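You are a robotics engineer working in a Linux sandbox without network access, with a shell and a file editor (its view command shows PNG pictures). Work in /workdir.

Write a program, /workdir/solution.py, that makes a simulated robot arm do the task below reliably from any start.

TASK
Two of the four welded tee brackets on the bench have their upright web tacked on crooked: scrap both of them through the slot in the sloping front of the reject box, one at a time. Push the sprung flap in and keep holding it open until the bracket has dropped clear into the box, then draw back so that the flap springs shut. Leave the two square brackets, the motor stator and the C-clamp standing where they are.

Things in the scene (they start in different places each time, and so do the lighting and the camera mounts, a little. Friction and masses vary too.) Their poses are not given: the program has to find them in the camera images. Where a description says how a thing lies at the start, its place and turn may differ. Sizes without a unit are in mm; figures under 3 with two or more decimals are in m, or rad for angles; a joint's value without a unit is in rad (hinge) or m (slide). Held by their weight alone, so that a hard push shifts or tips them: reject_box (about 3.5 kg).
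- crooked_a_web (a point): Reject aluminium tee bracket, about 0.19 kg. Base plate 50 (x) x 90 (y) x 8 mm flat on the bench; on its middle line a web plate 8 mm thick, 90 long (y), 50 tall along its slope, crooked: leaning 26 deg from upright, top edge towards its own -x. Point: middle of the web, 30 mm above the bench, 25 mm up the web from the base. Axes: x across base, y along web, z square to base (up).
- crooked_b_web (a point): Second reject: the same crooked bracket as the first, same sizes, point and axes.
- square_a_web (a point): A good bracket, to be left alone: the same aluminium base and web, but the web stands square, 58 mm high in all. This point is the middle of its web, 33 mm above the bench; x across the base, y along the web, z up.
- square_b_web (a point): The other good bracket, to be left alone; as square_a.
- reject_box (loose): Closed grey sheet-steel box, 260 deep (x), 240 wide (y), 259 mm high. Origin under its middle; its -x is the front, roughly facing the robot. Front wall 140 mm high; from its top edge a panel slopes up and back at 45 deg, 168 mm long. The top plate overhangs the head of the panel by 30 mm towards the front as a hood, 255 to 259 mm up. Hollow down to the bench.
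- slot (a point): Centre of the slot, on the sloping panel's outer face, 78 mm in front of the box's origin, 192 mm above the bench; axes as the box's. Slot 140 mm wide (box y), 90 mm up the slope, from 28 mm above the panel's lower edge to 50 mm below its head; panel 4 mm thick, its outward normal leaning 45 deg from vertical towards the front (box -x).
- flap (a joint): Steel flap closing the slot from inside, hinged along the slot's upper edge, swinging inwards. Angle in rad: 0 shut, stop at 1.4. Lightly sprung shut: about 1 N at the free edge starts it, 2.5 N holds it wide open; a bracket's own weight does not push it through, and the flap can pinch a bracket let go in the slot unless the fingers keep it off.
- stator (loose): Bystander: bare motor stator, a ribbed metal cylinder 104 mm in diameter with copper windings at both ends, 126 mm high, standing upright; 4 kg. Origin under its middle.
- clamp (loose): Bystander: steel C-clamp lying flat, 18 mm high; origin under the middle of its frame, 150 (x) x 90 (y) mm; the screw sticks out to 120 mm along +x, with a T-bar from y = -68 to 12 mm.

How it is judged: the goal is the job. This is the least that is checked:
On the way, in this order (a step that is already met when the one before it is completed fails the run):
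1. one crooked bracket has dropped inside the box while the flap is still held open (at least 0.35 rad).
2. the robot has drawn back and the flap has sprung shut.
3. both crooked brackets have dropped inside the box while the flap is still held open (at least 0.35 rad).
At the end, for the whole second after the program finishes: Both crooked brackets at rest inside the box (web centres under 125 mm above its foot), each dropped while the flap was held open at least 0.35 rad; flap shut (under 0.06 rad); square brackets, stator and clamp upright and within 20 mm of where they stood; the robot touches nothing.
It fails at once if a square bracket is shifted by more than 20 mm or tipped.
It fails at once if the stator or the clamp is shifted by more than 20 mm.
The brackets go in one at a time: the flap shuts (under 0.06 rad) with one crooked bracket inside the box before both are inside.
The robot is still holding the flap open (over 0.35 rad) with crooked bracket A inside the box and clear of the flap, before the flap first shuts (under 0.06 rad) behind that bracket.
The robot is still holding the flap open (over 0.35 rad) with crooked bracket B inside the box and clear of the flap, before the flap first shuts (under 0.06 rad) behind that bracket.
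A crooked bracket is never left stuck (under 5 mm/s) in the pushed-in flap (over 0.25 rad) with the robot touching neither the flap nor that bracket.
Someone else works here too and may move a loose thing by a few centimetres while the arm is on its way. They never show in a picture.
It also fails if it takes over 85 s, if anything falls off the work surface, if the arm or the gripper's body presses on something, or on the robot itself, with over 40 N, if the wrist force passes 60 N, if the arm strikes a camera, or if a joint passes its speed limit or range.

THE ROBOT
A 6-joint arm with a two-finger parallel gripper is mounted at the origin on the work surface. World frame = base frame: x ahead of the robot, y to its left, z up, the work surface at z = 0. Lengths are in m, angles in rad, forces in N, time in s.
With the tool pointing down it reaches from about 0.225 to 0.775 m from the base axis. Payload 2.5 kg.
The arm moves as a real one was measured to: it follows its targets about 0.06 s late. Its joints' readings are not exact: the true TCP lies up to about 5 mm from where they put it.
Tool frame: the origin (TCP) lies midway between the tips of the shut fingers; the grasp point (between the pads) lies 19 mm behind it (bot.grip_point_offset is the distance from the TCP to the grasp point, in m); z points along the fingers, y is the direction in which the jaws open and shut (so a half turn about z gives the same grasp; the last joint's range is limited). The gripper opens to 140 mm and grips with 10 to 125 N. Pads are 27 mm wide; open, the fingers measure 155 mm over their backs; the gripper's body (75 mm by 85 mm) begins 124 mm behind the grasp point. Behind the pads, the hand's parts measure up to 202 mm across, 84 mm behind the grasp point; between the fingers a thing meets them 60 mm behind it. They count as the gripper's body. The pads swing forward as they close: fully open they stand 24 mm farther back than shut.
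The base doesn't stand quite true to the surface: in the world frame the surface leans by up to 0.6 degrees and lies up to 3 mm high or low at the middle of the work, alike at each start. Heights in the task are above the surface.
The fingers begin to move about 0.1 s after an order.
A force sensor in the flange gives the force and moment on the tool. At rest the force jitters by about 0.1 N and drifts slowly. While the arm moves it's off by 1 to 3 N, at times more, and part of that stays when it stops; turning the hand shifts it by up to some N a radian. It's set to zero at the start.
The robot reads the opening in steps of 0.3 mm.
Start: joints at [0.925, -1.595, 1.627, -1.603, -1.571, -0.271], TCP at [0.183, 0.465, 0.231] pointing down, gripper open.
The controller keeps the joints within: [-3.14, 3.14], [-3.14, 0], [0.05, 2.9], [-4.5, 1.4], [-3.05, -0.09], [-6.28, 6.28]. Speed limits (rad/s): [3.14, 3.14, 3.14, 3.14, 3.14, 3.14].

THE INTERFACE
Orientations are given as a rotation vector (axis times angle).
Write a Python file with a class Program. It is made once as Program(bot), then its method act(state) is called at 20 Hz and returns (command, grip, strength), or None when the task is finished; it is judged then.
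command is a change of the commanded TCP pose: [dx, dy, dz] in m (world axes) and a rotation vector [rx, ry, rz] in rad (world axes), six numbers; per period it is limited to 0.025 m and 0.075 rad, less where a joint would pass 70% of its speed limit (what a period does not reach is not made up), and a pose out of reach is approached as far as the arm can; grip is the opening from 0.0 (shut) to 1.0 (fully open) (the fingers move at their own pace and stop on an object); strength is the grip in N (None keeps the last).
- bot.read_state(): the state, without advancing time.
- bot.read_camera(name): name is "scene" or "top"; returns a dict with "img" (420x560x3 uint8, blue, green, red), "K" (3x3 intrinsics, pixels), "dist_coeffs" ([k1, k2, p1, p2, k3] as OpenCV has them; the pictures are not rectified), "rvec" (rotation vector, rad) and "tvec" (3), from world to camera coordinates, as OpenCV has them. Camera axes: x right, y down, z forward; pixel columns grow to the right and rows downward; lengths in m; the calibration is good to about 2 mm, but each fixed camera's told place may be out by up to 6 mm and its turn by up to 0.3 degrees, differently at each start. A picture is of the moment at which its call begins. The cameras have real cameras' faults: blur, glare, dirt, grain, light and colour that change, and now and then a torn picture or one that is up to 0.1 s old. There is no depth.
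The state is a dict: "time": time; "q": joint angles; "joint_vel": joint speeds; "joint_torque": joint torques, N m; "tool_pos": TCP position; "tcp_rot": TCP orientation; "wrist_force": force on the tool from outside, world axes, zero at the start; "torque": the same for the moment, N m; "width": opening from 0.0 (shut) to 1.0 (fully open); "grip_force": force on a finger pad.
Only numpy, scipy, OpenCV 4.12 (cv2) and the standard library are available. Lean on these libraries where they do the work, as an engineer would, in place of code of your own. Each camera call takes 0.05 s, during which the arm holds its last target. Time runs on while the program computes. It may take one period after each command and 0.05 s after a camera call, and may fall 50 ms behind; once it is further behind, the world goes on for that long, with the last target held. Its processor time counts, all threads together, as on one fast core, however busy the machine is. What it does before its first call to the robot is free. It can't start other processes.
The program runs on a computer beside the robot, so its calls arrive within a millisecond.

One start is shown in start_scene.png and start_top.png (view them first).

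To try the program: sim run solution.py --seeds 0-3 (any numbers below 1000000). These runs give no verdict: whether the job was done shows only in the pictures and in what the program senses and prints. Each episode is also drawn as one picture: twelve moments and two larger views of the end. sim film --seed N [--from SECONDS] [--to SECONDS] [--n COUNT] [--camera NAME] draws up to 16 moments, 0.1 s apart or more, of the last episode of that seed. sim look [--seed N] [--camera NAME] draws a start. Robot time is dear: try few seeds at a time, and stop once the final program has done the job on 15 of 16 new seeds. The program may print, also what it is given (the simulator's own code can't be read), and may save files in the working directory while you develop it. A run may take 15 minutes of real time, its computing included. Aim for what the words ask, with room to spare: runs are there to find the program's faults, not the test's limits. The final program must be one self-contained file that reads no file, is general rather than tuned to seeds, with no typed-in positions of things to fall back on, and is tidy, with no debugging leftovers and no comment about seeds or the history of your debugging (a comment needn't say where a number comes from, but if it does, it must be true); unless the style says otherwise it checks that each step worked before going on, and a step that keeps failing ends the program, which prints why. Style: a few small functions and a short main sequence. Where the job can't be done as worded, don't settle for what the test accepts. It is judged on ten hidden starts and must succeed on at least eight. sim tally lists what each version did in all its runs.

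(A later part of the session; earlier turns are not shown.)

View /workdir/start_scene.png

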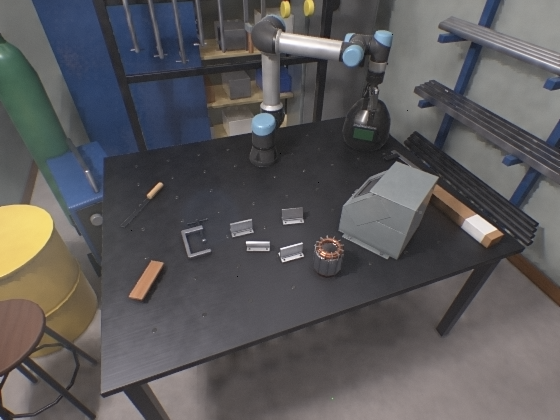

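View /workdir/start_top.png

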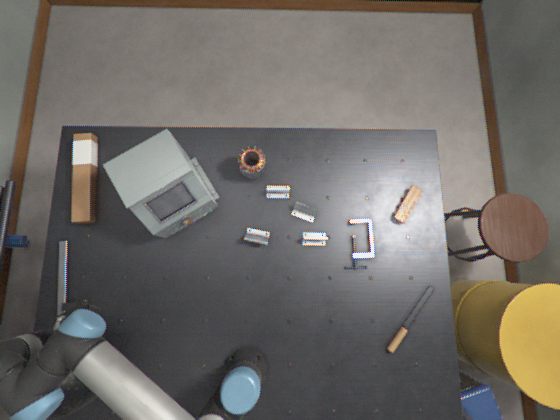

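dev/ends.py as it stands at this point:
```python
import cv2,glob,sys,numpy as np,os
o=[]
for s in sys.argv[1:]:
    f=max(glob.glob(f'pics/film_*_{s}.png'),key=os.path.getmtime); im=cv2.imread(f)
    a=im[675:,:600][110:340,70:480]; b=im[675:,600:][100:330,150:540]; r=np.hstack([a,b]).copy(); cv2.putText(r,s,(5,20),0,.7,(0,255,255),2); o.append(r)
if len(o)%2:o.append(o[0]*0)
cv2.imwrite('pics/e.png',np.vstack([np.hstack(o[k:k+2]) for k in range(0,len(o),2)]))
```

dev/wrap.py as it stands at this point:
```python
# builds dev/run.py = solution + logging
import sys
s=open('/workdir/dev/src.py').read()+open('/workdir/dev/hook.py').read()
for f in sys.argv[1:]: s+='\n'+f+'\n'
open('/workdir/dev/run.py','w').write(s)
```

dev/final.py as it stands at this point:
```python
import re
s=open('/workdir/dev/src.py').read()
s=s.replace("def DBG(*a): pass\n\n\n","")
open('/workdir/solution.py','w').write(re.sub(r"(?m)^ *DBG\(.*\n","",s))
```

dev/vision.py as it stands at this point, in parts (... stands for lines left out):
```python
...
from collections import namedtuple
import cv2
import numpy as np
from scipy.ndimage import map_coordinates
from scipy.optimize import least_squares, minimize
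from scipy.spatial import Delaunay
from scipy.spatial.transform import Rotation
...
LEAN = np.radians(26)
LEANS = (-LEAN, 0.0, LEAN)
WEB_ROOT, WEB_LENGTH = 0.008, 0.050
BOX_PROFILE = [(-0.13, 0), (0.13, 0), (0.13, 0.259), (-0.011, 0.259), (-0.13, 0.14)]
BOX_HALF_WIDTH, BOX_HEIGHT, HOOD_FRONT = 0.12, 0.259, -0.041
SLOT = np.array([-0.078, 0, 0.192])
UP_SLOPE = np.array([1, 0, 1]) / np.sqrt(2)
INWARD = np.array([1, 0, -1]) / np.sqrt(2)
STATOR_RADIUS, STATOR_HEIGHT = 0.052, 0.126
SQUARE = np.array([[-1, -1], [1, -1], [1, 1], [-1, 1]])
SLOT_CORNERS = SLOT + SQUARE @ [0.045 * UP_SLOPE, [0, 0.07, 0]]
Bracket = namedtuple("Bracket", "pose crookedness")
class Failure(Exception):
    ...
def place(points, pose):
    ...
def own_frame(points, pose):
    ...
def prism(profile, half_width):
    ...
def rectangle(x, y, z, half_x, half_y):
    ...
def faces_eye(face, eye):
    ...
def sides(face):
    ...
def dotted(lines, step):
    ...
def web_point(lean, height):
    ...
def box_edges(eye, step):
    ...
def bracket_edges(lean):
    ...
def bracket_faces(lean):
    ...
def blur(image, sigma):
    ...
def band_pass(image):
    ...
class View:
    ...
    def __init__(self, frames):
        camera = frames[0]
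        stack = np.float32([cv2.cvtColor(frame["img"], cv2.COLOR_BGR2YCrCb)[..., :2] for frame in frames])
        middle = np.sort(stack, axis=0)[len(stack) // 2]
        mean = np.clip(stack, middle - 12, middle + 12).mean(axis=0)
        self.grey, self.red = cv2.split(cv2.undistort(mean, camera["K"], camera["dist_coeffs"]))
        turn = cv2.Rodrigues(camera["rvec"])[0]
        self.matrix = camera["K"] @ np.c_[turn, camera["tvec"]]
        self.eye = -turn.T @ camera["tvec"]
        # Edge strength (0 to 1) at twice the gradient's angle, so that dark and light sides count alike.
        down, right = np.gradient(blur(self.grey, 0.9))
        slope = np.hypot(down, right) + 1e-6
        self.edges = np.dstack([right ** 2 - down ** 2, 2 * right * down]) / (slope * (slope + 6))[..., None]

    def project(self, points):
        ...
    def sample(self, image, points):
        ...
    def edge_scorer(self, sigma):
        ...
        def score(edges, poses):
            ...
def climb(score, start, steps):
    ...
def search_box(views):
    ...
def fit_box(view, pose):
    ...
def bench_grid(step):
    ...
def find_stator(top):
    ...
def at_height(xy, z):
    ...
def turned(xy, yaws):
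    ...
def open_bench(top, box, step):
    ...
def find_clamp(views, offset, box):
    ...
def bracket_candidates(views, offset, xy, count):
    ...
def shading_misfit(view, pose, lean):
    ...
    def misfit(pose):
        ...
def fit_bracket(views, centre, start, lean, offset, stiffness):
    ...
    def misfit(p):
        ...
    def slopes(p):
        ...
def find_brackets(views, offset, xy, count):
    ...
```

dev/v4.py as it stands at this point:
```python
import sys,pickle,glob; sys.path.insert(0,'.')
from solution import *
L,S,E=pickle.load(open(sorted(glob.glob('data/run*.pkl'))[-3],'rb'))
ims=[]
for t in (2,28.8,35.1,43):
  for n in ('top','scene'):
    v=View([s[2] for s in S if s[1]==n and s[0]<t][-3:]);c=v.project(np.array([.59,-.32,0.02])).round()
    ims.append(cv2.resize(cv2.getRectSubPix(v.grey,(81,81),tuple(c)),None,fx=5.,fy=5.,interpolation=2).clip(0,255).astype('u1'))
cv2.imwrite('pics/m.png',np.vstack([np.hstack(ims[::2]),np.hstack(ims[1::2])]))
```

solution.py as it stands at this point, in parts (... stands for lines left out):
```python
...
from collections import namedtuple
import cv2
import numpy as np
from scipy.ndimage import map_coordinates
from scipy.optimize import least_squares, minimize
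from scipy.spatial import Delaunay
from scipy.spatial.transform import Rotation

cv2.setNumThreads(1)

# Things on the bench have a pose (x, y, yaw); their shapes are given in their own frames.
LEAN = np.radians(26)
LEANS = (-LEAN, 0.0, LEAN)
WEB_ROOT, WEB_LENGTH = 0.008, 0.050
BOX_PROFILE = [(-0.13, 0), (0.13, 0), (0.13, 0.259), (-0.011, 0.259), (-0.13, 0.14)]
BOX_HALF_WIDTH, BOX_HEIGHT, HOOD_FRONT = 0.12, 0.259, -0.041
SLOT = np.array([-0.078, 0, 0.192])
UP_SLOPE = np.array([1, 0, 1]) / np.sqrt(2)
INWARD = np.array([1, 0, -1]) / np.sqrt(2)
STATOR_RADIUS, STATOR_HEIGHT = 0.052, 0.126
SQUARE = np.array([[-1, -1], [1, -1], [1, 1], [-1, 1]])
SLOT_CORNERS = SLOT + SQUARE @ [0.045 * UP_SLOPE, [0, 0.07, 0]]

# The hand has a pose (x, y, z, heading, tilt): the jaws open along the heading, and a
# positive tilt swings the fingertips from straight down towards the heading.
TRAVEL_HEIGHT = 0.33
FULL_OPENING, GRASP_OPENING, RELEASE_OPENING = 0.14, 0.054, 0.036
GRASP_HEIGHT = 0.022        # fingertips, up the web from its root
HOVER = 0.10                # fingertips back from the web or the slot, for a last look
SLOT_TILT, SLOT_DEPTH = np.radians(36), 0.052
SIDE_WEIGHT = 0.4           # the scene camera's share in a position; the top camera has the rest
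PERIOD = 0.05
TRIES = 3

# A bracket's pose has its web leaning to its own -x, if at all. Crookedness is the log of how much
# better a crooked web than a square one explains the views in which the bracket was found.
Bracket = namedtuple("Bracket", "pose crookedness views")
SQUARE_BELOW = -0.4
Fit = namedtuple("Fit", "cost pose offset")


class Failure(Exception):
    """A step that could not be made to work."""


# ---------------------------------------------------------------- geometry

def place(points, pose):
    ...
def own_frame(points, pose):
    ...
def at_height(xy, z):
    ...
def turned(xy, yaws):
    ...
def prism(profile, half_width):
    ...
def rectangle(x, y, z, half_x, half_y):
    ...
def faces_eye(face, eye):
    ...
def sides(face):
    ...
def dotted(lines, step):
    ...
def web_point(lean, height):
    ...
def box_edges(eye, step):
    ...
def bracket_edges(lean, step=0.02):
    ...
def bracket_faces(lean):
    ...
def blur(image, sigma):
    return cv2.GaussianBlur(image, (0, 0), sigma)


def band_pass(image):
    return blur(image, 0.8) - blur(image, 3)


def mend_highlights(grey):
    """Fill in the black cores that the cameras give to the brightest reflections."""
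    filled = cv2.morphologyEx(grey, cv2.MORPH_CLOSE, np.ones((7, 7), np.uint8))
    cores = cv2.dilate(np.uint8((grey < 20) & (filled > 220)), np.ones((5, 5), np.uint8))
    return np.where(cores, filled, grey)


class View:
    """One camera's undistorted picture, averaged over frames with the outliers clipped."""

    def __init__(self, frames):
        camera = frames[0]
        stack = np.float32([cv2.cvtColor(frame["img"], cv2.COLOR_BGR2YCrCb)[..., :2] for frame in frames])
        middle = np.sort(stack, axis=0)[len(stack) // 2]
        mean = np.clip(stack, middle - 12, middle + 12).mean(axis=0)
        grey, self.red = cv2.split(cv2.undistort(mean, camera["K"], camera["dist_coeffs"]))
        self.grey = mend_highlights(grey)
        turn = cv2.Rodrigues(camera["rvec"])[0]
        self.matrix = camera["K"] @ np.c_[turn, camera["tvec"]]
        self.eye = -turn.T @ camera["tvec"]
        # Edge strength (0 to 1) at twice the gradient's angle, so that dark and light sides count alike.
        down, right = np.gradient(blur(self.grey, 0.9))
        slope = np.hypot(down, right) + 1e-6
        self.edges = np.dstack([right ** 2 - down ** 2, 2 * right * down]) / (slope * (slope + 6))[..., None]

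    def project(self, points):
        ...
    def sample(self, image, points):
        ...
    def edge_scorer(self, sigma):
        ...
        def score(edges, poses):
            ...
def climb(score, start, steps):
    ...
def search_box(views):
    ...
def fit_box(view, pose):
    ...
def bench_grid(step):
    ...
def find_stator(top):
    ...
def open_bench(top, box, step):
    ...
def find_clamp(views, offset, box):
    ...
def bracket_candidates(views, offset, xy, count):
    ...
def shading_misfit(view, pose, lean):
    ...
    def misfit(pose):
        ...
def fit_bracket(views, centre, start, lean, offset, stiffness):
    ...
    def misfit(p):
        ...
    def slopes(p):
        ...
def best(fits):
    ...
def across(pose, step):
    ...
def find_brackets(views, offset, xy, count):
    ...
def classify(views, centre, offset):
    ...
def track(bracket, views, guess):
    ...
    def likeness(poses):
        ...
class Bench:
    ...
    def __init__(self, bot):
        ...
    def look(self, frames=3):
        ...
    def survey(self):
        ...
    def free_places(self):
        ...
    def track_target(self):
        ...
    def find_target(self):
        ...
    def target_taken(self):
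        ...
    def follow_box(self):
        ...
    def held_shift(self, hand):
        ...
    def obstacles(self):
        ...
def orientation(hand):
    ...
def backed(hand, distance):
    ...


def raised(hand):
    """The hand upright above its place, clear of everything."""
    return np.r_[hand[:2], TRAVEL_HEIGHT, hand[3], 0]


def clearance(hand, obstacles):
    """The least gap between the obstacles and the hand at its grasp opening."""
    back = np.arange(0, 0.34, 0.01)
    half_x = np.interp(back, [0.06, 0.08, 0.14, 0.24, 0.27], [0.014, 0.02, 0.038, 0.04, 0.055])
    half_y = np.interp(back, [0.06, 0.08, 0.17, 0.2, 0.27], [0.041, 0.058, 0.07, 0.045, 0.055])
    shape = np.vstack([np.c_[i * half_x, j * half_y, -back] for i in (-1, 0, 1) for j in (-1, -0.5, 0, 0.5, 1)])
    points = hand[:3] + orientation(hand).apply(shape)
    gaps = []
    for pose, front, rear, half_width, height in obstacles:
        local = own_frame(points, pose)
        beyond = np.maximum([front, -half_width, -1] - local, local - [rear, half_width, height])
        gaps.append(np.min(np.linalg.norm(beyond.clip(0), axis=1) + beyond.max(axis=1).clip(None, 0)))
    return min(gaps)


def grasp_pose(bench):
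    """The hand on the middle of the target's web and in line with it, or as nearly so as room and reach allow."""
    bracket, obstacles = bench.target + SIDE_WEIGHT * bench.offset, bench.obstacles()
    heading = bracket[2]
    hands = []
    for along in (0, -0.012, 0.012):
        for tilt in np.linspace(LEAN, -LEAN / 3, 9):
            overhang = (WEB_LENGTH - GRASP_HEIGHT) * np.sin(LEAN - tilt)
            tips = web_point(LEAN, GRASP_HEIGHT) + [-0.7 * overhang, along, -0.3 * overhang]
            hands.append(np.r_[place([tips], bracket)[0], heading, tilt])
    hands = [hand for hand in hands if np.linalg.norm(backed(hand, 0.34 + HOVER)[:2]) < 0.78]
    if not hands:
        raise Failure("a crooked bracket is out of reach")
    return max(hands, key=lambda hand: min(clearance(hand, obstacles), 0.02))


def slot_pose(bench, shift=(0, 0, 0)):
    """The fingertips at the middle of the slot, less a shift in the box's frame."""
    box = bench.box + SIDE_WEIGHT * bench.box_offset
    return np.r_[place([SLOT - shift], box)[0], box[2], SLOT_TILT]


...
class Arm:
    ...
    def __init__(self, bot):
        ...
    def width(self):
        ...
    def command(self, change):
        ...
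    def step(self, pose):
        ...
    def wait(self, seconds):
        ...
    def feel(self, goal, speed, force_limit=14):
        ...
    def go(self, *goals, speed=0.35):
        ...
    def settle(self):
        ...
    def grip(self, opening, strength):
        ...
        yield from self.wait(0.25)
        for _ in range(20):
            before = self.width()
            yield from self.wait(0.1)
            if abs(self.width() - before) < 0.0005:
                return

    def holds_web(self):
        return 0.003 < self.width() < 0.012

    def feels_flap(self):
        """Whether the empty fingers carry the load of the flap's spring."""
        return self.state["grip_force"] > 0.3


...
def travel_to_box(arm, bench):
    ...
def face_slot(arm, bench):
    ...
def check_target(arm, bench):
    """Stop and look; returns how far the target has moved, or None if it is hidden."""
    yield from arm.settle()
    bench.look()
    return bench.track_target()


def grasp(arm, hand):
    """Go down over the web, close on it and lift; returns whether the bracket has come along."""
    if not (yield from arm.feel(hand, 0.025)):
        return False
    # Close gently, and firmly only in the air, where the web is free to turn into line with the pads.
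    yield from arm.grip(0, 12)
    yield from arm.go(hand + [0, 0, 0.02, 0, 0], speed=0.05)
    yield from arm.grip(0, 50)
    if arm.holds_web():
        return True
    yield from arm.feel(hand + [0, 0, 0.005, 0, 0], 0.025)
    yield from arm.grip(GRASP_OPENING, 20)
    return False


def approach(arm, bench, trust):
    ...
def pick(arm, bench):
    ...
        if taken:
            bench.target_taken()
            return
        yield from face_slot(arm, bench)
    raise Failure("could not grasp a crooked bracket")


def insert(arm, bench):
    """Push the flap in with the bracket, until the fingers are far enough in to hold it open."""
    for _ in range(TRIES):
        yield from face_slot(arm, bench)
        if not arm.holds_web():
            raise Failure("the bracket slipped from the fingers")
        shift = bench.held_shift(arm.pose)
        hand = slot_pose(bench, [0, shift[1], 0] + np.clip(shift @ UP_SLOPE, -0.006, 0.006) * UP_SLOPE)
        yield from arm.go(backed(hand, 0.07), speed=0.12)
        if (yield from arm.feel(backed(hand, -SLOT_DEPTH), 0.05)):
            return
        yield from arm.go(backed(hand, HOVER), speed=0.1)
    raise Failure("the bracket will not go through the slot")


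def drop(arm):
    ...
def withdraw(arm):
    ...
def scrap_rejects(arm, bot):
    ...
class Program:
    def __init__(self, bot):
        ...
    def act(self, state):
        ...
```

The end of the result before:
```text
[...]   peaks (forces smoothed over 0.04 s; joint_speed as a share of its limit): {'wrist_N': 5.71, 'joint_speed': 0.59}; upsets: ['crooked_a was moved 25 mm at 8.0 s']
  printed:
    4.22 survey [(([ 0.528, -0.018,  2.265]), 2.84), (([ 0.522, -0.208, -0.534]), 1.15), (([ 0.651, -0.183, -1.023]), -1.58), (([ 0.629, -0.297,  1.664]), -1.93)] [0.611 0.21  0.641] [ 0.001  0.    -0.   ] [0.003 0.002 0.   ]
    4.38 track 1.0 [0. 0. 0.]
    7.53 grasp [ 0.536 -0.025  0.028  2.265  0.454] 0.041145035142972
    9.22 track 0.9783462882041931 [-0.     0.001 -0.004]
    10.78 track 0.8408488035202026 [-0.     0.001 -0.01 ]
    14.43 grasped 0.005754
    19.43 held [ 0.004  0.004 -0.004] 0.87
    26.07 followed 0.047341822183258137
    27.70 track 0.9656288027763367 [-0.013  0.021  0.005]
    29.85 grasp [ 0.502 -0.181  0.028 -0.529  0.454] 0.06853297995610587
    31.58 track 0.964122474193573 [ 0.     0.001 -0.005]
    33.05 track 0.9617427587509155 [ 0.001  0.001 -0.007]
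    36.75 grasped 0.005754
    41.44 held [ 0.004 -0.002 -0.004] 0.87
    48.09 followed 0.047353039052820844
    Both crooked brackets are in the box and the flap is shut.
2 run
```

```bash
cd /workdir; python3 - <<'E'
s=open('dev/src.py').read()
i=s.index('def mend_highlights'); j=s.index('class View:'); s=s[:i]+s[j:]
s=s.replace("        grey, self.red =","        self.grey, self.red =").replace("        self.grey = mend_highlights(grey)\n","")
open('dev/src.py','w').write(s)
E
python3 dev/final.py; grep -n -i -E "DBG|seed|open\(" solution.py; sed -n 290,420p solution.py; sim run solution.py --seeds 500-503; sim run solution.py --seeds 504-507; python3 dev/ends.py 500 501 502 503 504 505 506 507
```

View /workdir/pics/e.png

```text
        return np.r_[top(p[:3]), side(p[:3] + offset + [*p[3:], 0]), stiffness * p[3:]]

    def slopes(p):
        return np.array([misfit(p + d) - misfit(p - d) for d in np.diag(steps)]).T / (2 * steps)

    fit = least_squares(misfit, np.r_[start, 0, 0], slopes, x_scale=steps, method="lm", ftol=0.02, max_nfev=6)
    in_top = np.sum(top(fit.x[:3]) ** 2)
    return Fit(np.log((in_top + 0.02) * (2 * fit.cost - in_top + 0.02)), fit.x[:3], offset + [*fit.x[3:], 0])


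def best(fits):
    return min(fits, key=lambda fit: fit.cost)


def across(pose, step):
    """Starts for a fit: the pose and a step to either side, as a bracket's long edges are easily confused."""
    return turned(place([[-step, 0, 0], [0, 0, 0], [step, 0, 0]], pose)[:, :2], [pose[2]])


def find_brackets(views, offset, xy, count):
    """The `count` brackets among the places xy, most crooked first, and the offset between their two views."""
    rough = [best(fit_bracket(views, start, start, lean, offset, 10)
                  for pose, lean in zip(poses, LEANS) for start in across(pose, 0.014))
             for poses in bracket_candidates(views, offset, xy, count + 2)]
    distinct = []
    for fit in sorted(rough, key=lambda fit: fit.cost):
        allowed = np.linalg.norm(xy - fit.pose[:2], axis=1).min() < 0.007
        if allowed and all(np.linalg.norm((fit.pose - other.pose)[:2]) > 0.06 for other in distinct):
            distinct.append(fit)
    if len(distinct) < count:
        raise Failure("cannot find the brackets")
    offset = np.median([fit.offset for fit in distinct[:count]], axis=0)
    brackets = [classify(views, fit.pose, offset) for fit in distinct[:count]]
    return sorted(brackets, key=lambda bracket: -bracket.crookedness), offset


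def classify(views, centre, offset):
    """Refit each of LEANS with the offset between the views held firm, and compare them."""
    left, square, right = (best(fit_bracket(views, centre, start, lean, offset, 40) for start in across(centre, 0.008))
                           for lean in LEANS)
    pose = right.pose if right.cost < left.cost else left.pose + [0, 0, np.pi]
    pose[2] = (pose[2] + np.pi) % (2 * np.pi) - np.pi
    return Bracket(pose, square.cost - min(left.cost, right.cost), views)


def track(bracket, views, guess):
    """Where a bracket now is, near the guess, by its look when it was found; None if no view shows it."""
    base = at_height(np.mgrid[-0.034:0.035:0.005, -0.054:0.055:0.005].reshape(2, -1).T, WEB_ROOT)
    points = np.vstack([base, base + web_point(LEAN, 0.03)])
    patterns = [view.sample(band_pass(view.grey), place(points, bracket.pose)) for view in bracket.views]
    details = [band_pass(view.grey) for view in views]

    def likeness(poses):
        """Correlation in the better of the views, as the arm may hide the bracket in the other."""
        patches = [view.sample(detail, place(points, poses)) for view, detail in zip(views, details)]
        return np.max([patch @ pattern / (np.linalg.norm(patch, axis=-1) * np.linalg.norm(pattern) + 1e-6)
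                       for patch, pattern in zip(patches, patterns)], axis=0)

    poses = guess + np.mgrid[-9:10, -9:10, -1:2].reshape(3, -1).T * [0.006, 0.006, 0.2]
    pose, match = climb(likeness, poses[likeness(poses).argmax()], [0.003, 0.003, 0.05])
    return pose if match > 0.75 else None


class Bench:
    """What the cameras have found. Poses are as the top camera sees them; offsets lead to the scene camera's.

    `brackets` are those still on the bench, the two square ones last; `target` is the first one's present pose.
    """

    def __init__(self, bot):
        self.bot = bot
        for _ in range(TRIES):
            self.survey()
            weakest_reject, worst_good = (bracket.crookedness for bracket in self.brackets[1:3])
            if weakest_reject > SQUARE_BELOW and weakest_reject - worst_good > 0.4:
                return
        raise Failure("cannot tell two crooked brackets from two square ones")

    def look(self, frames=3):
        shots = [[self.bot.read_camera(name) for name in ("top", "scene")] for _ in range(frames)]
        self.views = [View(stack) for stack in zip(*shots)]

    def survey(self):
        self.look(7)
        rough = search_box(self.views)
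        self.box, in_side = (fit_box(view, rough)[0] for view in self.views)
        self.box_offset = (in_side - self.box) * [1, 1, 0]
        self.stator = find_stator(self.views[0])
        self.clamp = find_clamp(self.views, self.box_offset, self.box)
        self.brackets, self.offset = find_brackets(self.views, self.box_offset, self.free_places(), 4)
        self.target = self.brackets[0].pose

    def free_places(self):
        xy = open_bench(self.views[0], self.box, 0.007)
        off_clamp = np.any(abs(own_frame(at_height(xy, 0), self.clamp)[:, :2] - [0.015, 0]) > [0.12, 0.072], axis=1)
        return xy[off_clamp & (np.linalg.norm(xy - self.stator, axis=1) > 0.07)]

    def track_target(self):
        """Follow the bracket that is next to go; returns how far it has moved, or None if it is not seen."""
        pose = track(self.brackets[0], self.views, self.target)
        if pose is None:
            return None
        moved = np.linalg.norm((pose - self.target) * [1, 1, 0.03])
        if moved < 0.006:
            return 0
        self.target = pose
        return moved

    def find_target(self):
        """With the arm out of the way: follow that bracket, or failing that search for it nearby."""
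        self.stator = find_stator(self.views[0])
        if self.track_target() is not None:
            return
        xy = self.free_places()
        near = np.linalg.norm(xy - self.target[:2], axis=1) < 0.07
        for other in self.brackets[1:]:
            near &= np.linalg.norm(xy - other.pose[:2], axis=1) > 0.05
        (found,), _ = find_brackets(self.views, self.offset, xy[near], 1)
        if found.crookedness < SQUARE_BELOW:
            raise Failure("a crooked bracket has gone from its place")
        self.brackets[0], self.target = found, found.pose

    def target_taken(self):
        self.brackets.pop(0)
        self.target = self.brackets[0].pose

    def follow_box(self):
        """Find the box again near where it was."""
        poses = self.box + np.mgrid[-0.07:0.071:0.01, -0.07:0.071:0.01, -0.3:0.31:0.06].reshape(3, -1).T
        cameras = list(zip(self.views, (0, self.box_offset)))
        score = sum(view.edge_scorer(2)(box_edges(own_frame(view.eye, self.box), 0.03), poses + offset)
seed 500: ran (57.38 s, 11.07 s of it while the program computed)
  peaks (forces smoothed over 0.04 s; joint_speed as a share of its limit): {'wrist_N': 7.92, 'joint_speed': 0.46}; upsets: ['crooked_a was moved 22 mm at 16.3 s']
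  printed:
    Both crooked brackets are in the box and the flap is shut.
seed 501: ran (56.61 s, 10.16 s of it while the program computed)
  peaks (forces smoothed over 0.04 s; joint_speed as a share of its limit): {'wrist_N': 5.01, 'joint_speed': 0.55}
  printed:
    Both crooked brackets are in the box and the flap is shut.
seed 502: ran (59.53 s, 10.18 s of it while the program computed)
  peaks (forces smoothed over 0.04 s; joint_speed as a share of its limit): {'wrist_N': 5.51, 'joint_speed': 0.54}; upsets: ['crooked_a was moved 20 mm at 37.4 s']
  printed:
    Both crooked brackets are in the box and the flap is shut.
seed 503: ran (73.04 s, 6.49 s of it while the program computed)
  peaks (forces smoothed over 0.04 s; joint_speed as a share of its limit): {'wrist_N': 22.63, 'joint_speed': 0.53}
  printed:
    Stopped: could not grasp a crooked bracket
seed 500 drawn, picture: /workdir/pics/film_71_500.png
seed 501 drawn, picture: /workdir/pics/film_71_501.png
seed 502 drawn, picture: /workdir/pics/film_71_502.png
seed 503 drawn, picture: /workdir/pics/film_71_503.png
4 run
seed 504: ran (51.1 s, 6.25 s of it while the program computed)
  peaks (forces smoothed over 0.04 s; joint_speed as a share of its limit): {'wrist_N': 5.56, 'joint_speed': 0.59}
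  printed:
    Both crooked brackets are in the box and the flap is shut.
seed 505: ran (50.35 s, 5.25 s of it while the program computed)
  peaks (forces smoothed over 0.04 s; joint_speed as a share of its limit): {'wrist_N': 5.36, 'joint_speed': 0.65}
  printed:
    Both crooked brackets are in the box and the flap is shut.
seed 506: ran (56.33 s, 8.78 s of it while the program computed)
  peaks (forces smoothed over 0.04 s; joint_speed as a share of its limit): {'wrist_N': 9.54, 'joint_speed': 0.47}; upsets: ['crooked_a was moved 34 mm at 11.6 s']
  printed:
    Both crooked brackets are in the box and the flap is shut.
seed 507: ran (55.36 s, 11.01 s of it while the program computed)
  peaks (forces smoothed over 0.04 s; joint_speed as a share of its limit): {'wrist_N': 11.13, 'joint_speed': 0.62}
  printed:
    Both crooked brackets are in the box and the flap is shut.
seed 504 drawn, picture: /workdir/pics/film_75_504.png
seed 505 drawn, picture: /workdir/pics/film_75_505.png
seed 506 drawn, picture: /workdir/pics/film_75_506.png
seed 507 drawn, picture: /workdir/pics/film_75_507.png
4 run
```

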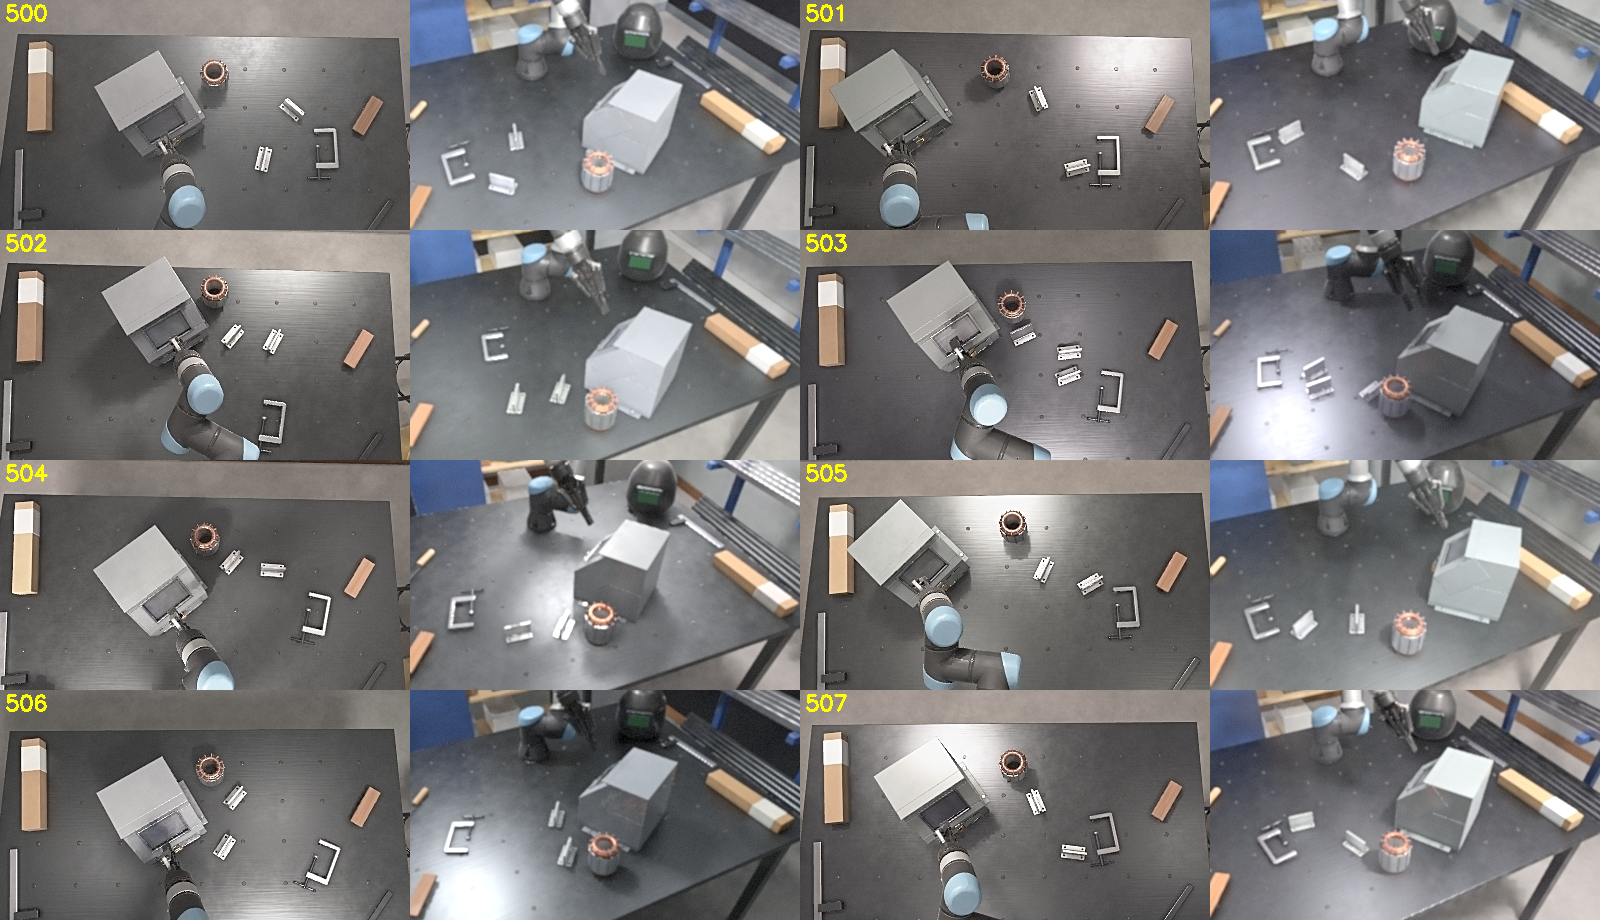

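```bash
cd /workdir; python3 dev/wrap.py "_a=Program.act" "def act(s,st):
    if st['time']>47: st=dict(st,time=99)
    return _a(s,st)
Program.act=act" "_f=find_stator" "def find_stator(v):
    r=_f(v);print('stator',r);return r"; sim run dev/run.py --seeds 503 | grep -vE " box \[|pinch|drawn" | sed 's/array//g'; cat > dev/v4.py <<'E'
import sys,pickle,glob; sys.path.insert(0,'.')
from solution import *
L,S,E=pickle.load(open(sorted(glob.glob('data/run*.pkl'))[-1],'rb'))
ims=[]
for t in [2]+[t for t,e in E if e=='track'][-4:-1]:
  for n in ('top','scene'):
    v=View([s[2] for s in S if s[1]==n and s[0]<t][-3:]);c=v.project(np.array([.62,-.03,0.08])).round()
    ims.append((255*(cv2.resize(cv2.getRectSubPix(v.grey,(101,101),tuple(c)),None,fx=4.5,fy=4.5,interpolation=2).clip(0,255)/255)**.7).astype('u1'))
cv2.imwrite('pics/m.png',np.vstack([np.hstack(ims[::2]),np.hstack(ims[1::2])]))
E
python3 dev/v4.py
```

View /workdir/pics/m.png

```text
seed 503: ran (48.33 s, 6.47 s of it while the program computed)
  peaks (forces smoothed over 0.04 s; joint_speed as a share of its limit): {'wrist_N': 22.64, 'joint_speed': 0.53}
  printed:
    stator [ 0.736 -0.06 ]
    3.73 rough [-3.73 -2.95 -2.4  -2.28 -1.93 -1.05] F [-0.2  0.1 -0.1]
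    4.67 survey [(([ 0.485,  0.036, -0.003]), 0.93), (([ 0.64 , -0.093, -2.729]), 0.63), (([ 0.57 , -0.271,  0.108]), -0.71), (([ 0.478, -0.261,  0.308]), -1.26)] [0.675 0.171 0.601] [0.003 0.007 0.   ] [0.007 0.004 0.   ] F [ 0.1  0.2 -0. ]
    stator [ 0.736 -0.06 ]
    4.83 track 1.0 [0. 0. 0.] F [-0.1  0.3  0.2]
    7.23 grasp [ 0.478  0.038  0.028 -0.003  0.454] 0.0700881060540482 F [ 0.3 -1.7 -1.5]
    9.12 track 0.9765389561653137 [ 0.    -0.     0.001] F [ 1.8 -0.7 -1. ]
    10.77 track 0.9598734974861145 [ 0.    -0.    -0.001] F [ 0.6 -1.1 -1. ]
    14.47 grasped 0.005754 F [ 1.  -0.8 -2.8]
    18.79 held [ 0.004  0.004 -0.004] 0.45 F [ 2.3  0.8 -2.6]
    25.44 followed 0.04736028869775839 F [ 1.3 -0.6  0.3]
    stator [ 0.736 -0.06 ]
    26.99 track 0.9971011877059937 [-0.    -0.    -0.001] F [ 1.3  0.2 -0.4]
    30.94 grasp [ 0.656 -0.073  0.024 -2.729 -0.076] -0.014181978665780269 F [ 2.  -0.6 -0.1]
    32.50 track 0.9550121426582336 [-0.     0.    -0.005] F [ 1.6 -2.3 -0.8]
    34.02 track 0.9104090929031372 [-0.001 -0.     0.004] F [ 2.2 -1.1  0.4]
    35.73 bump [-6.772  0.997 14.72 ] [-0.001 -0.     0.007  0.     0.   ] F [-4.3 -0.1 14.8]
    stator [ 0.736 -0.06 ]
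    42.42 track 0.9971477389335632 [-0. -0. -0.] F [ 1.3  0.4 -0.4]
    46.38 grasp [ 0.656 -0.073  0.024 -2.729 -0.076] -0.014181978665780269 F [ 2.5 -1.1  0.5]
1 run
```

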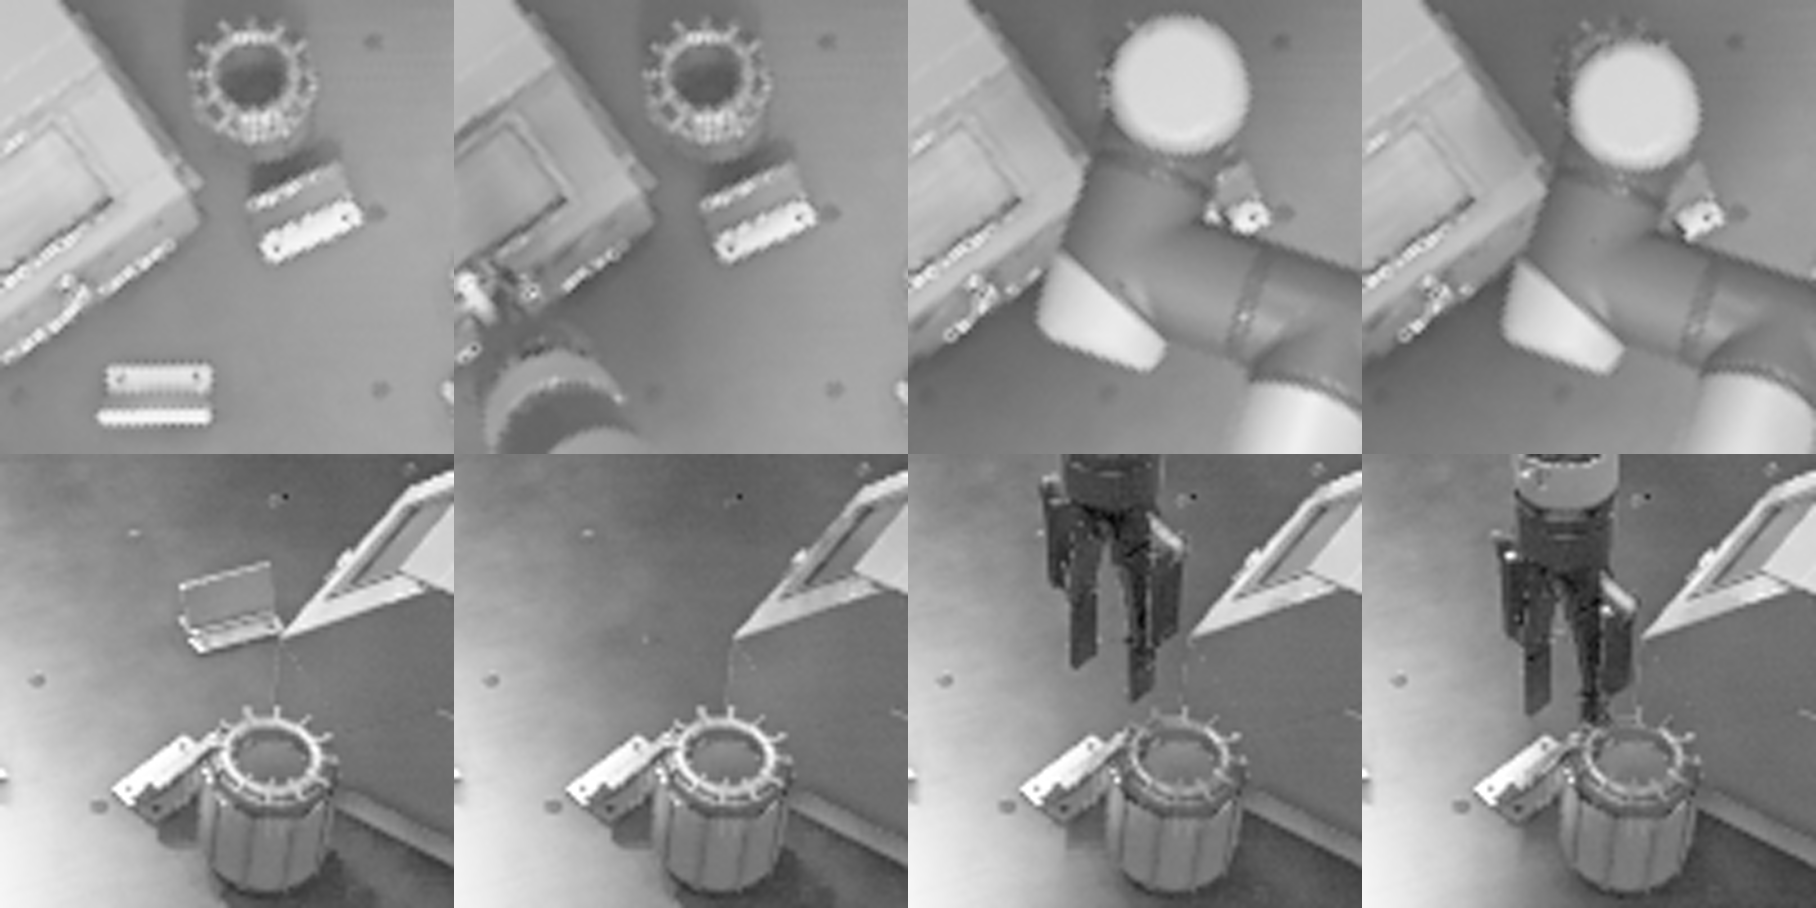

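```bash
cd /workdir; cat > dev/tc.py <<'E'
import sys; sys.path.insert(0,'dev')
import src,inspect
from src import *
np.set_printoptions(precision=0,suppress=True,linewidth=200)
b=Bench.__new__(Bench); b.box=np.array([.675,.171,.601]); b.stator=np.array([.736,-.06]); b.clamp=np.array([.45,-.42,3.])
b.brackets=[Bracket(np.array(p),0,0) for p in ([.64,-.093,-2.729],[.57,-.271,.108],[.478,-.261,.308])]
exec(inspect.getsource(clearance).replace('hand, obstacles','hand, obstacles, o').replace('0.041, 0.058','o/2+.014, o/2+.031'))
br=b.brackets[0].pose
for o in (.054,.042):
  for along in (-.03,-.015,0,.015,.03):
    r=[]
    for tilt in np.radians([9,0,-9,-13,-18,-26]):
        ov=(WEB_LENGTH-GRASP_HEIGHT)*np.sin(LEAN-tilt)
        r.append(clearance(np.r_[place([web_point(LEAN,GRASP_HEIGHT)+[-.7*ov,along,-.3*ov]],br)[0],br[2],tilt],b.obstacles(),o))
    print(o,along,np.array(r)*1000)
for x in (-.012,-.006,0): print('ends',x,clearance(np.r_[place([[x,0,.02]],br)[0],br[2]+np.pi/2,0],b.obstacles(),.12))
E
python3 dev/tc.py
```

```text
0.054 -0.03 [-15. -15. -12.  -7.  -7.  -6.]
0.054 -0.015 [-19. -15. -12. -12. -13. -12.]
0.054 0 [-21. -20. -15. -13. -13. -13.]
0.054 0.015 [-22. -20. -15. -13. -13. -13.]
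0.054 0.03 [-19. -15. -12. -13. -13. -13.]
0.042 -0.03 [-15. -16.  -7.  -3.  -1.  -1.]
0.042 -0.015 [-16. -13.  -8.  -7.  -7.  -7.]
0.042 0 [-21. -19. -11.  -8.  -8.  -8.]
0.042 0.015 [-20. -18. -11.  -8.  -8.  -8.]
0.042 0.03 [-16. -13.  -9.  -7.  -8.  -8.]
ends -0.012 -0.0025942239035484788
ends -0.006 0.0005469031426746651
ends 0 0.003982163025905964
```

```bash
cd /workdir; python3 - <<'E'
s=open('dev/src.py').read()
def cut(a,b,new=''):
    global s
    i=s.index(a); j=s.index(b,i); s=s[:i]+new+s[j:]
def rep(a,b):
    global s
    assert a in s,a
    s=s.replace(a,b)
rep("FULL_OPENING, GRASP_OPENING, RELEASE_OPENING = 0.14, 0.054, 0.036","FULL_OPENING, WEB_OPENING, END_OPENING, RELEASE_OPENING = 0.14, 0.054, 0.116, 0.036\nAMPLE_GAP = 0.02            # between the hand and other things")
rep('Fit = namedtuple("Fit", "cost pose offset")\n','Fit = namedtuple("Fit", "cost pose offset")\nGrasp = namedtuple("Grasp", "hand opening width gap")\n')
rep("WEB_ROOT, WEB_LENGTH = 0.008, 0.050","WEB_ROOT, WEB_LENGTH, WEB_THICKNESS, BRACKET_LENGTH = 0.008, 0.050, 0.008, 0.090")
rep('''def clearance(hand, obstacles):
    """The least gap between the obstacles and the hand at its grasp opening."""''','''def clearance(hand, opening, obstacles):
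    """The least gap between the hand and the obstacles."""''')
rep("[0.041, 0.058, 0.07, 0.045, 0.055]","[opening / 2 + 0.014, opening / 2 + 0.031, 0.07, 0.045, 0.055]")
cut('def grasp_pose','def slot_pose','''def roomiest(hands, opening, width, obstacles):
    """The grasp for the first hand within reach that has ample room, or else for that with the most."""
    grasps = [Grasp(hand, opening, width, min(clearance(hand, opening, obstacles), AMPLE_GAP))
              for hand in hands if np.linalg.norm(backed(hand, 0.34 + HOVER)[:2]) < 0.78]
    return max(grasps, key=lambda grasp: grasp.gap, default=Grasp(hands[0], opening, width, -np.inf))


def web_grasp(bracket, obstacles):
    """Across the middle of the web and in line with it, or as nearly so as room and reach allow."""
    hands = []
    for along in (0, -0.012, 0.012):
        for tilt in np.linspace(LEAN, -LEAN / 3, 9):
            overhang = (WEB_LENGTH - GRASP_HEIGHT) * np.sin(LEAN - tilt)
            tips = web_point(LEAN, GRASP_HEIGHT) + [-0.7 * overhang, along, -0.3 * overhang]
            hands.append(np.r_[place([tips], bracket)[0], bracket[2], tilt])
    return roomiest(hands, WEB_OPENING, WEB_THICKNESS, obstacles)


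def end_grasp(bracket, obstacles):
    """Upright, on the two ends of the web."""
    heading = bracket[2] - np.copysign(np.pi / 2, bracket[2])
    hands = [np.r_[tips, heading, 0] for tips in place([[x, 0, 0.007] for x in (-0.01, -0.004, 0.002)], bracket)]
    return roomiest(hands, END_OPENING, BRACKET_LENGTH, obstacles)


def clear_spot(bracket, obstacles):
    """The shift that takes a bracket to a nearby place with room for both grasps."""
    shifts = [reach * np.array([np.cos(angle), np.sin(angle), 0])
              for reach in (0.05, 0.09) for angle in np.arange(8) * np.pi / 4]
    gaps = [min(plan(bracket + shift, obstacles).gap for plan in (web_grasp, end_grasp)) for shift in shifts]
    if max(gaps) < 0.015:
        raise Failure("there is no room to set a hemmed-in bracket down")
    return shifts[np.argmax(gaps)]


''')
rep('''    def target_taken(self):''','''    def plan(self, planner):
        """Apply a planner to the target and the things round it."""
        return planner(self.target + SIDE_WEIGHT * self.offset, self.obstacles())

    def target_taken(self):''')
rep('''    def holds_web(self):
        return 0.003 < self.width() < 0.012
''','''    def holds(self, width):
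        return abs(self.width() - width) < 0.005
''')
rep("if not arm.holds_web():\n            raise","if not arm.holds(WEB_THICKNESS):\n            raise")
cut('def grasp(arm','def insert','''def approach(arm, bench, planner, trust):
    """Come to just above the target, following it if it is moved. Returns the grasp, or None if unsure.

    With `trust`, go on even if the hand hides the target from both cameras.
    """
    grasp = bench.plan(planner)
    arm.opening = grasp.opening
    yield from arm.go(raised(arm.pose), raised(backed(grasp.hand, HOVER)))
    for _ in range(TRIES):
        DBG('grasp', grasp)
        if grasp.gap < 0:
            return None
        yield from arm.go(backed(grasp.hand, HOVER))
        moved = yield from check_target(arm, bench)
        if moved is None and not trust:
            return None
        if not moved:
            if not (yield from arm.feel(backed(grasp.hand, 0.05), 0.12)):
                return None
            if not (yield from check_target(arm, bench)):
                return grasp
            yield from arm.go(backed(grasp.hand, HOVER))
        grasp = bench.plan(planner)
    return None


def close_on(arm, grasp):
    """Close gently, and firmly only in the air, where the bracket is free to turn into line with the pads."""
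    shut = max(grasp.width - 0.012, 0)
    yield from arm.grip(shut, 12)
    yield from arm.go(grasp.hand + [0, 0, 0.02, 0, 0], speed=0.05)
    yield from arm.grip(shut, 50)
    DBG('grasped', arm.width())
    if not arm.holds(grasp.width):
        yield from let_go(arm, grasp.hand, grasp.opening)


def let_go(arm, hand, opening):
    yield from arm.feel(hand + [0, 0, 0.002, 0, 0], 0.025)
    yield from arm.grip(opening, 20)


def lift(arm, bench, planner, trust):
    """Take the target off the bench. Returns the grasp, or None if the hand is empty."""
    grasp = yield from approach(arm, bench, planner, trust)
    if grasp is None:
        return None
    if (yield from arm.feel(grasp.hand, 0.025)):
        yield from close_on(arm, grasp)
    yield from arm.go(backed(grasp.hand, HOVER), speed=0.2)
    return grasp if arm.holds(grasp.width) else None


def move_clear(arm, bench, trust):
    """Carry a hemmed-in target by its ends to where its web can be grasped; returns whether that worked."""
    grasp = yield from lift(arm, bench, end_grasp, trust)
    if grasp is None:
        return False
    shift = bench.plan(clear_spot)
    DBG('spot', shift)
    hand = grasp.hand + np.r_[shift, 0, 0]
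    yield from arm.go(backed(arm.pose, 0.05), backed(hand, HOVER + 0.05), backed(hand, 0.02))
    yield from let_go(arm, hand, grasp.opening)
    yield from arm.go(backed(hand, HOVER), speed=0.2)
    bench.target = bench.target + shift
    return True


def pick(arm, bench):
    """Lift the next crooked bracket by its web and bring it to the box."""
    for attempt in range(TRIES):
        bench.find_target()
        web_gap, end_gap = bench.plan(web_grasp).gap, bench.plan(end_grasp).gap
        if max(web_gap, end_gap) < 0:
            raise Failure("a crooked bracket is hemmed in or out of reach")
        retry = attempt > 0
        hemmed_in = web_gap < min(end_gap, 0.015 if retry else 0.005)
        taken = None
        if not hemmed_in or (yield from move_clear(arm, bench, trust=retry)):
            taken = yield from lift(arm, bench, web_grasp, trust=retry or hemmed_in)
        yield from travel_to_box(arm, bench)
        if taken:
            bench.target_taken()
            return
        yield from face_slot(arm, bench)
    raise Failure("could not grasp a crooked bracket")


''')
open('dev/src.py','w').write(s)
E
python3 dev/final.py; python3 dev/wrap.py;  sim run dev/run.py --seeds 503 | grep -vE " box \[|pinch" | sed 's/array//g'
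```

```text
seed 503: stopped at 66.43 s: the program stopped with an error, or used up its computing time (66.43 s, 7.53 s of it while the program computed)
  peaks (forces smoothed over 0.04 s; joint_speed as a share of its limit): {'wrist_N': 5.66, 'joint_speed': 0.53}
  printed:
    Traceback (most recent call last):
      File "/workdir/dev/run.py", line 812, in act
        pickle.dump((LOG,SHOTS,EV),open('/workdir/data/run%d.pkl'%time.time_ns(),'wb')); return None
        ~~~~~~~~~~~^^^^^^^^^^^^^^^^^^^^^^^^^^^^^^^^^^^^^^^^^^^^^^^^^^^^^^^^^^^^^^^^^^^^
    OSError: [Errno 27] File too large
    3.75 rough [-3.73 -2.95 -2.4  -2.28 -1.93 -1.05] F [-0.  0.  0.]
    5.17 survey [(([ 0.485,  0.036, -0.003]), 0.93), (([ 0.64 , -0.093, -2.729]), 0.63), (([ 0.57 , -0.271,  0.108]), -0.71), (([ 0.478, -0.261,  0.308]), -1.26)] [0.675 0.171 0.601] [0.003 0.007 0.   ] [0.007 0.004 0.   ] F [0.2 0.1 0.4]
    5.31 track 1.0 [0. 0. 0.] F [0.1 0.1 0.3]
    7.72 grasp Grasp(hand=([ 0.478,  0.038,  0.028, -0.003,  0.454]), opening=0.054, width=0.008, gap=0.02) F [ 0.5 -1.7 -0.3]
    9.28 track 0.9758541584014893 [ 0.    -0.     0.001] F [ 0.7 -0.2  0. ]
    10.72 track 0.9559330940246582 [ 0.001 -0.     0.003] F [ 1.1 -0.5 -0.4]
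    14.62 grasped 0.005754 F [ 1.3 -1.1 -3.2]
    18.90 held [ 0.004  0.004 -0.004] 0.45 F [ 1.9  0.4 -2.5]
    25.55 followed 0.04735892944693138 F [ 1.6 -0.5  0.4]
    27.24 track 0.9970216155052185 [-0.    -0.    -0.001] F [2.2 0.4 0.2]
    29.94 grasp Grasp(hand=([ 0.641, -0.093,  0.007, -1.158,  0.   ]), opening=0.116, width=0.09, gap=np.float64(0.004425712949540582)) F [ 0.8 -0.3  0. ]
    31.59 track 0.9646500945091248 [-0.     0.    -0.006] F [ 0.3  1.1 -0.6]
    33.01 track 0.911976158618927 [-0.     0.    -0.009] F [ 1.4 -0.  -0.3]
    36.76 grasped 0.08685799999999999 F [ 1.  -0.1 -3.3]
    37.77 spot [-0.05  0.    0.  ] F [ 0.7 -1.1 -2.2]
    44.17 grasp Grasp(hand=([ 0.612, -0.083,  0.023, -2.729, -0.151]), opening=0.054, width=0.008, gap=0.02) F [ 2.4 -0.8 -0.6]
    45.67 track 0.8473626971244812 [-0.003  0.005  0.014] F [ 2.1 -1.5 -0.1]
    45.67 grasp Grasp(hand=([ 0.609, -0.078,  0.023, -2.715, -0.151]), opening=0.054, width=0.008, gap=0.02) F [ 2.1 -1.5 -0.1]
    46.78 track 0.8452600240707397 [-0.    -0.     0.001] F [ 2.3 -0.8 -0. ]
    48.23 track 0.778099775314331 [-0.     0.001 -0.001] F [ 2.3 -1.1 -0.1]
    51.98 grasped 0.005754 F [ 2.4 -1.2 -1.5]
    58.43 held [0.    0.016 0.002] 0.42 F [ 2.   0.6 -2.3]
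    65.08 followed 0.047363444376485445 F [ 1.  -0.1  0. ]
    Both crooked brackets are in the box and the flap is shut.
seed 503 drawn, picture: /workdir/pics/film_77_503.png
1 run
```

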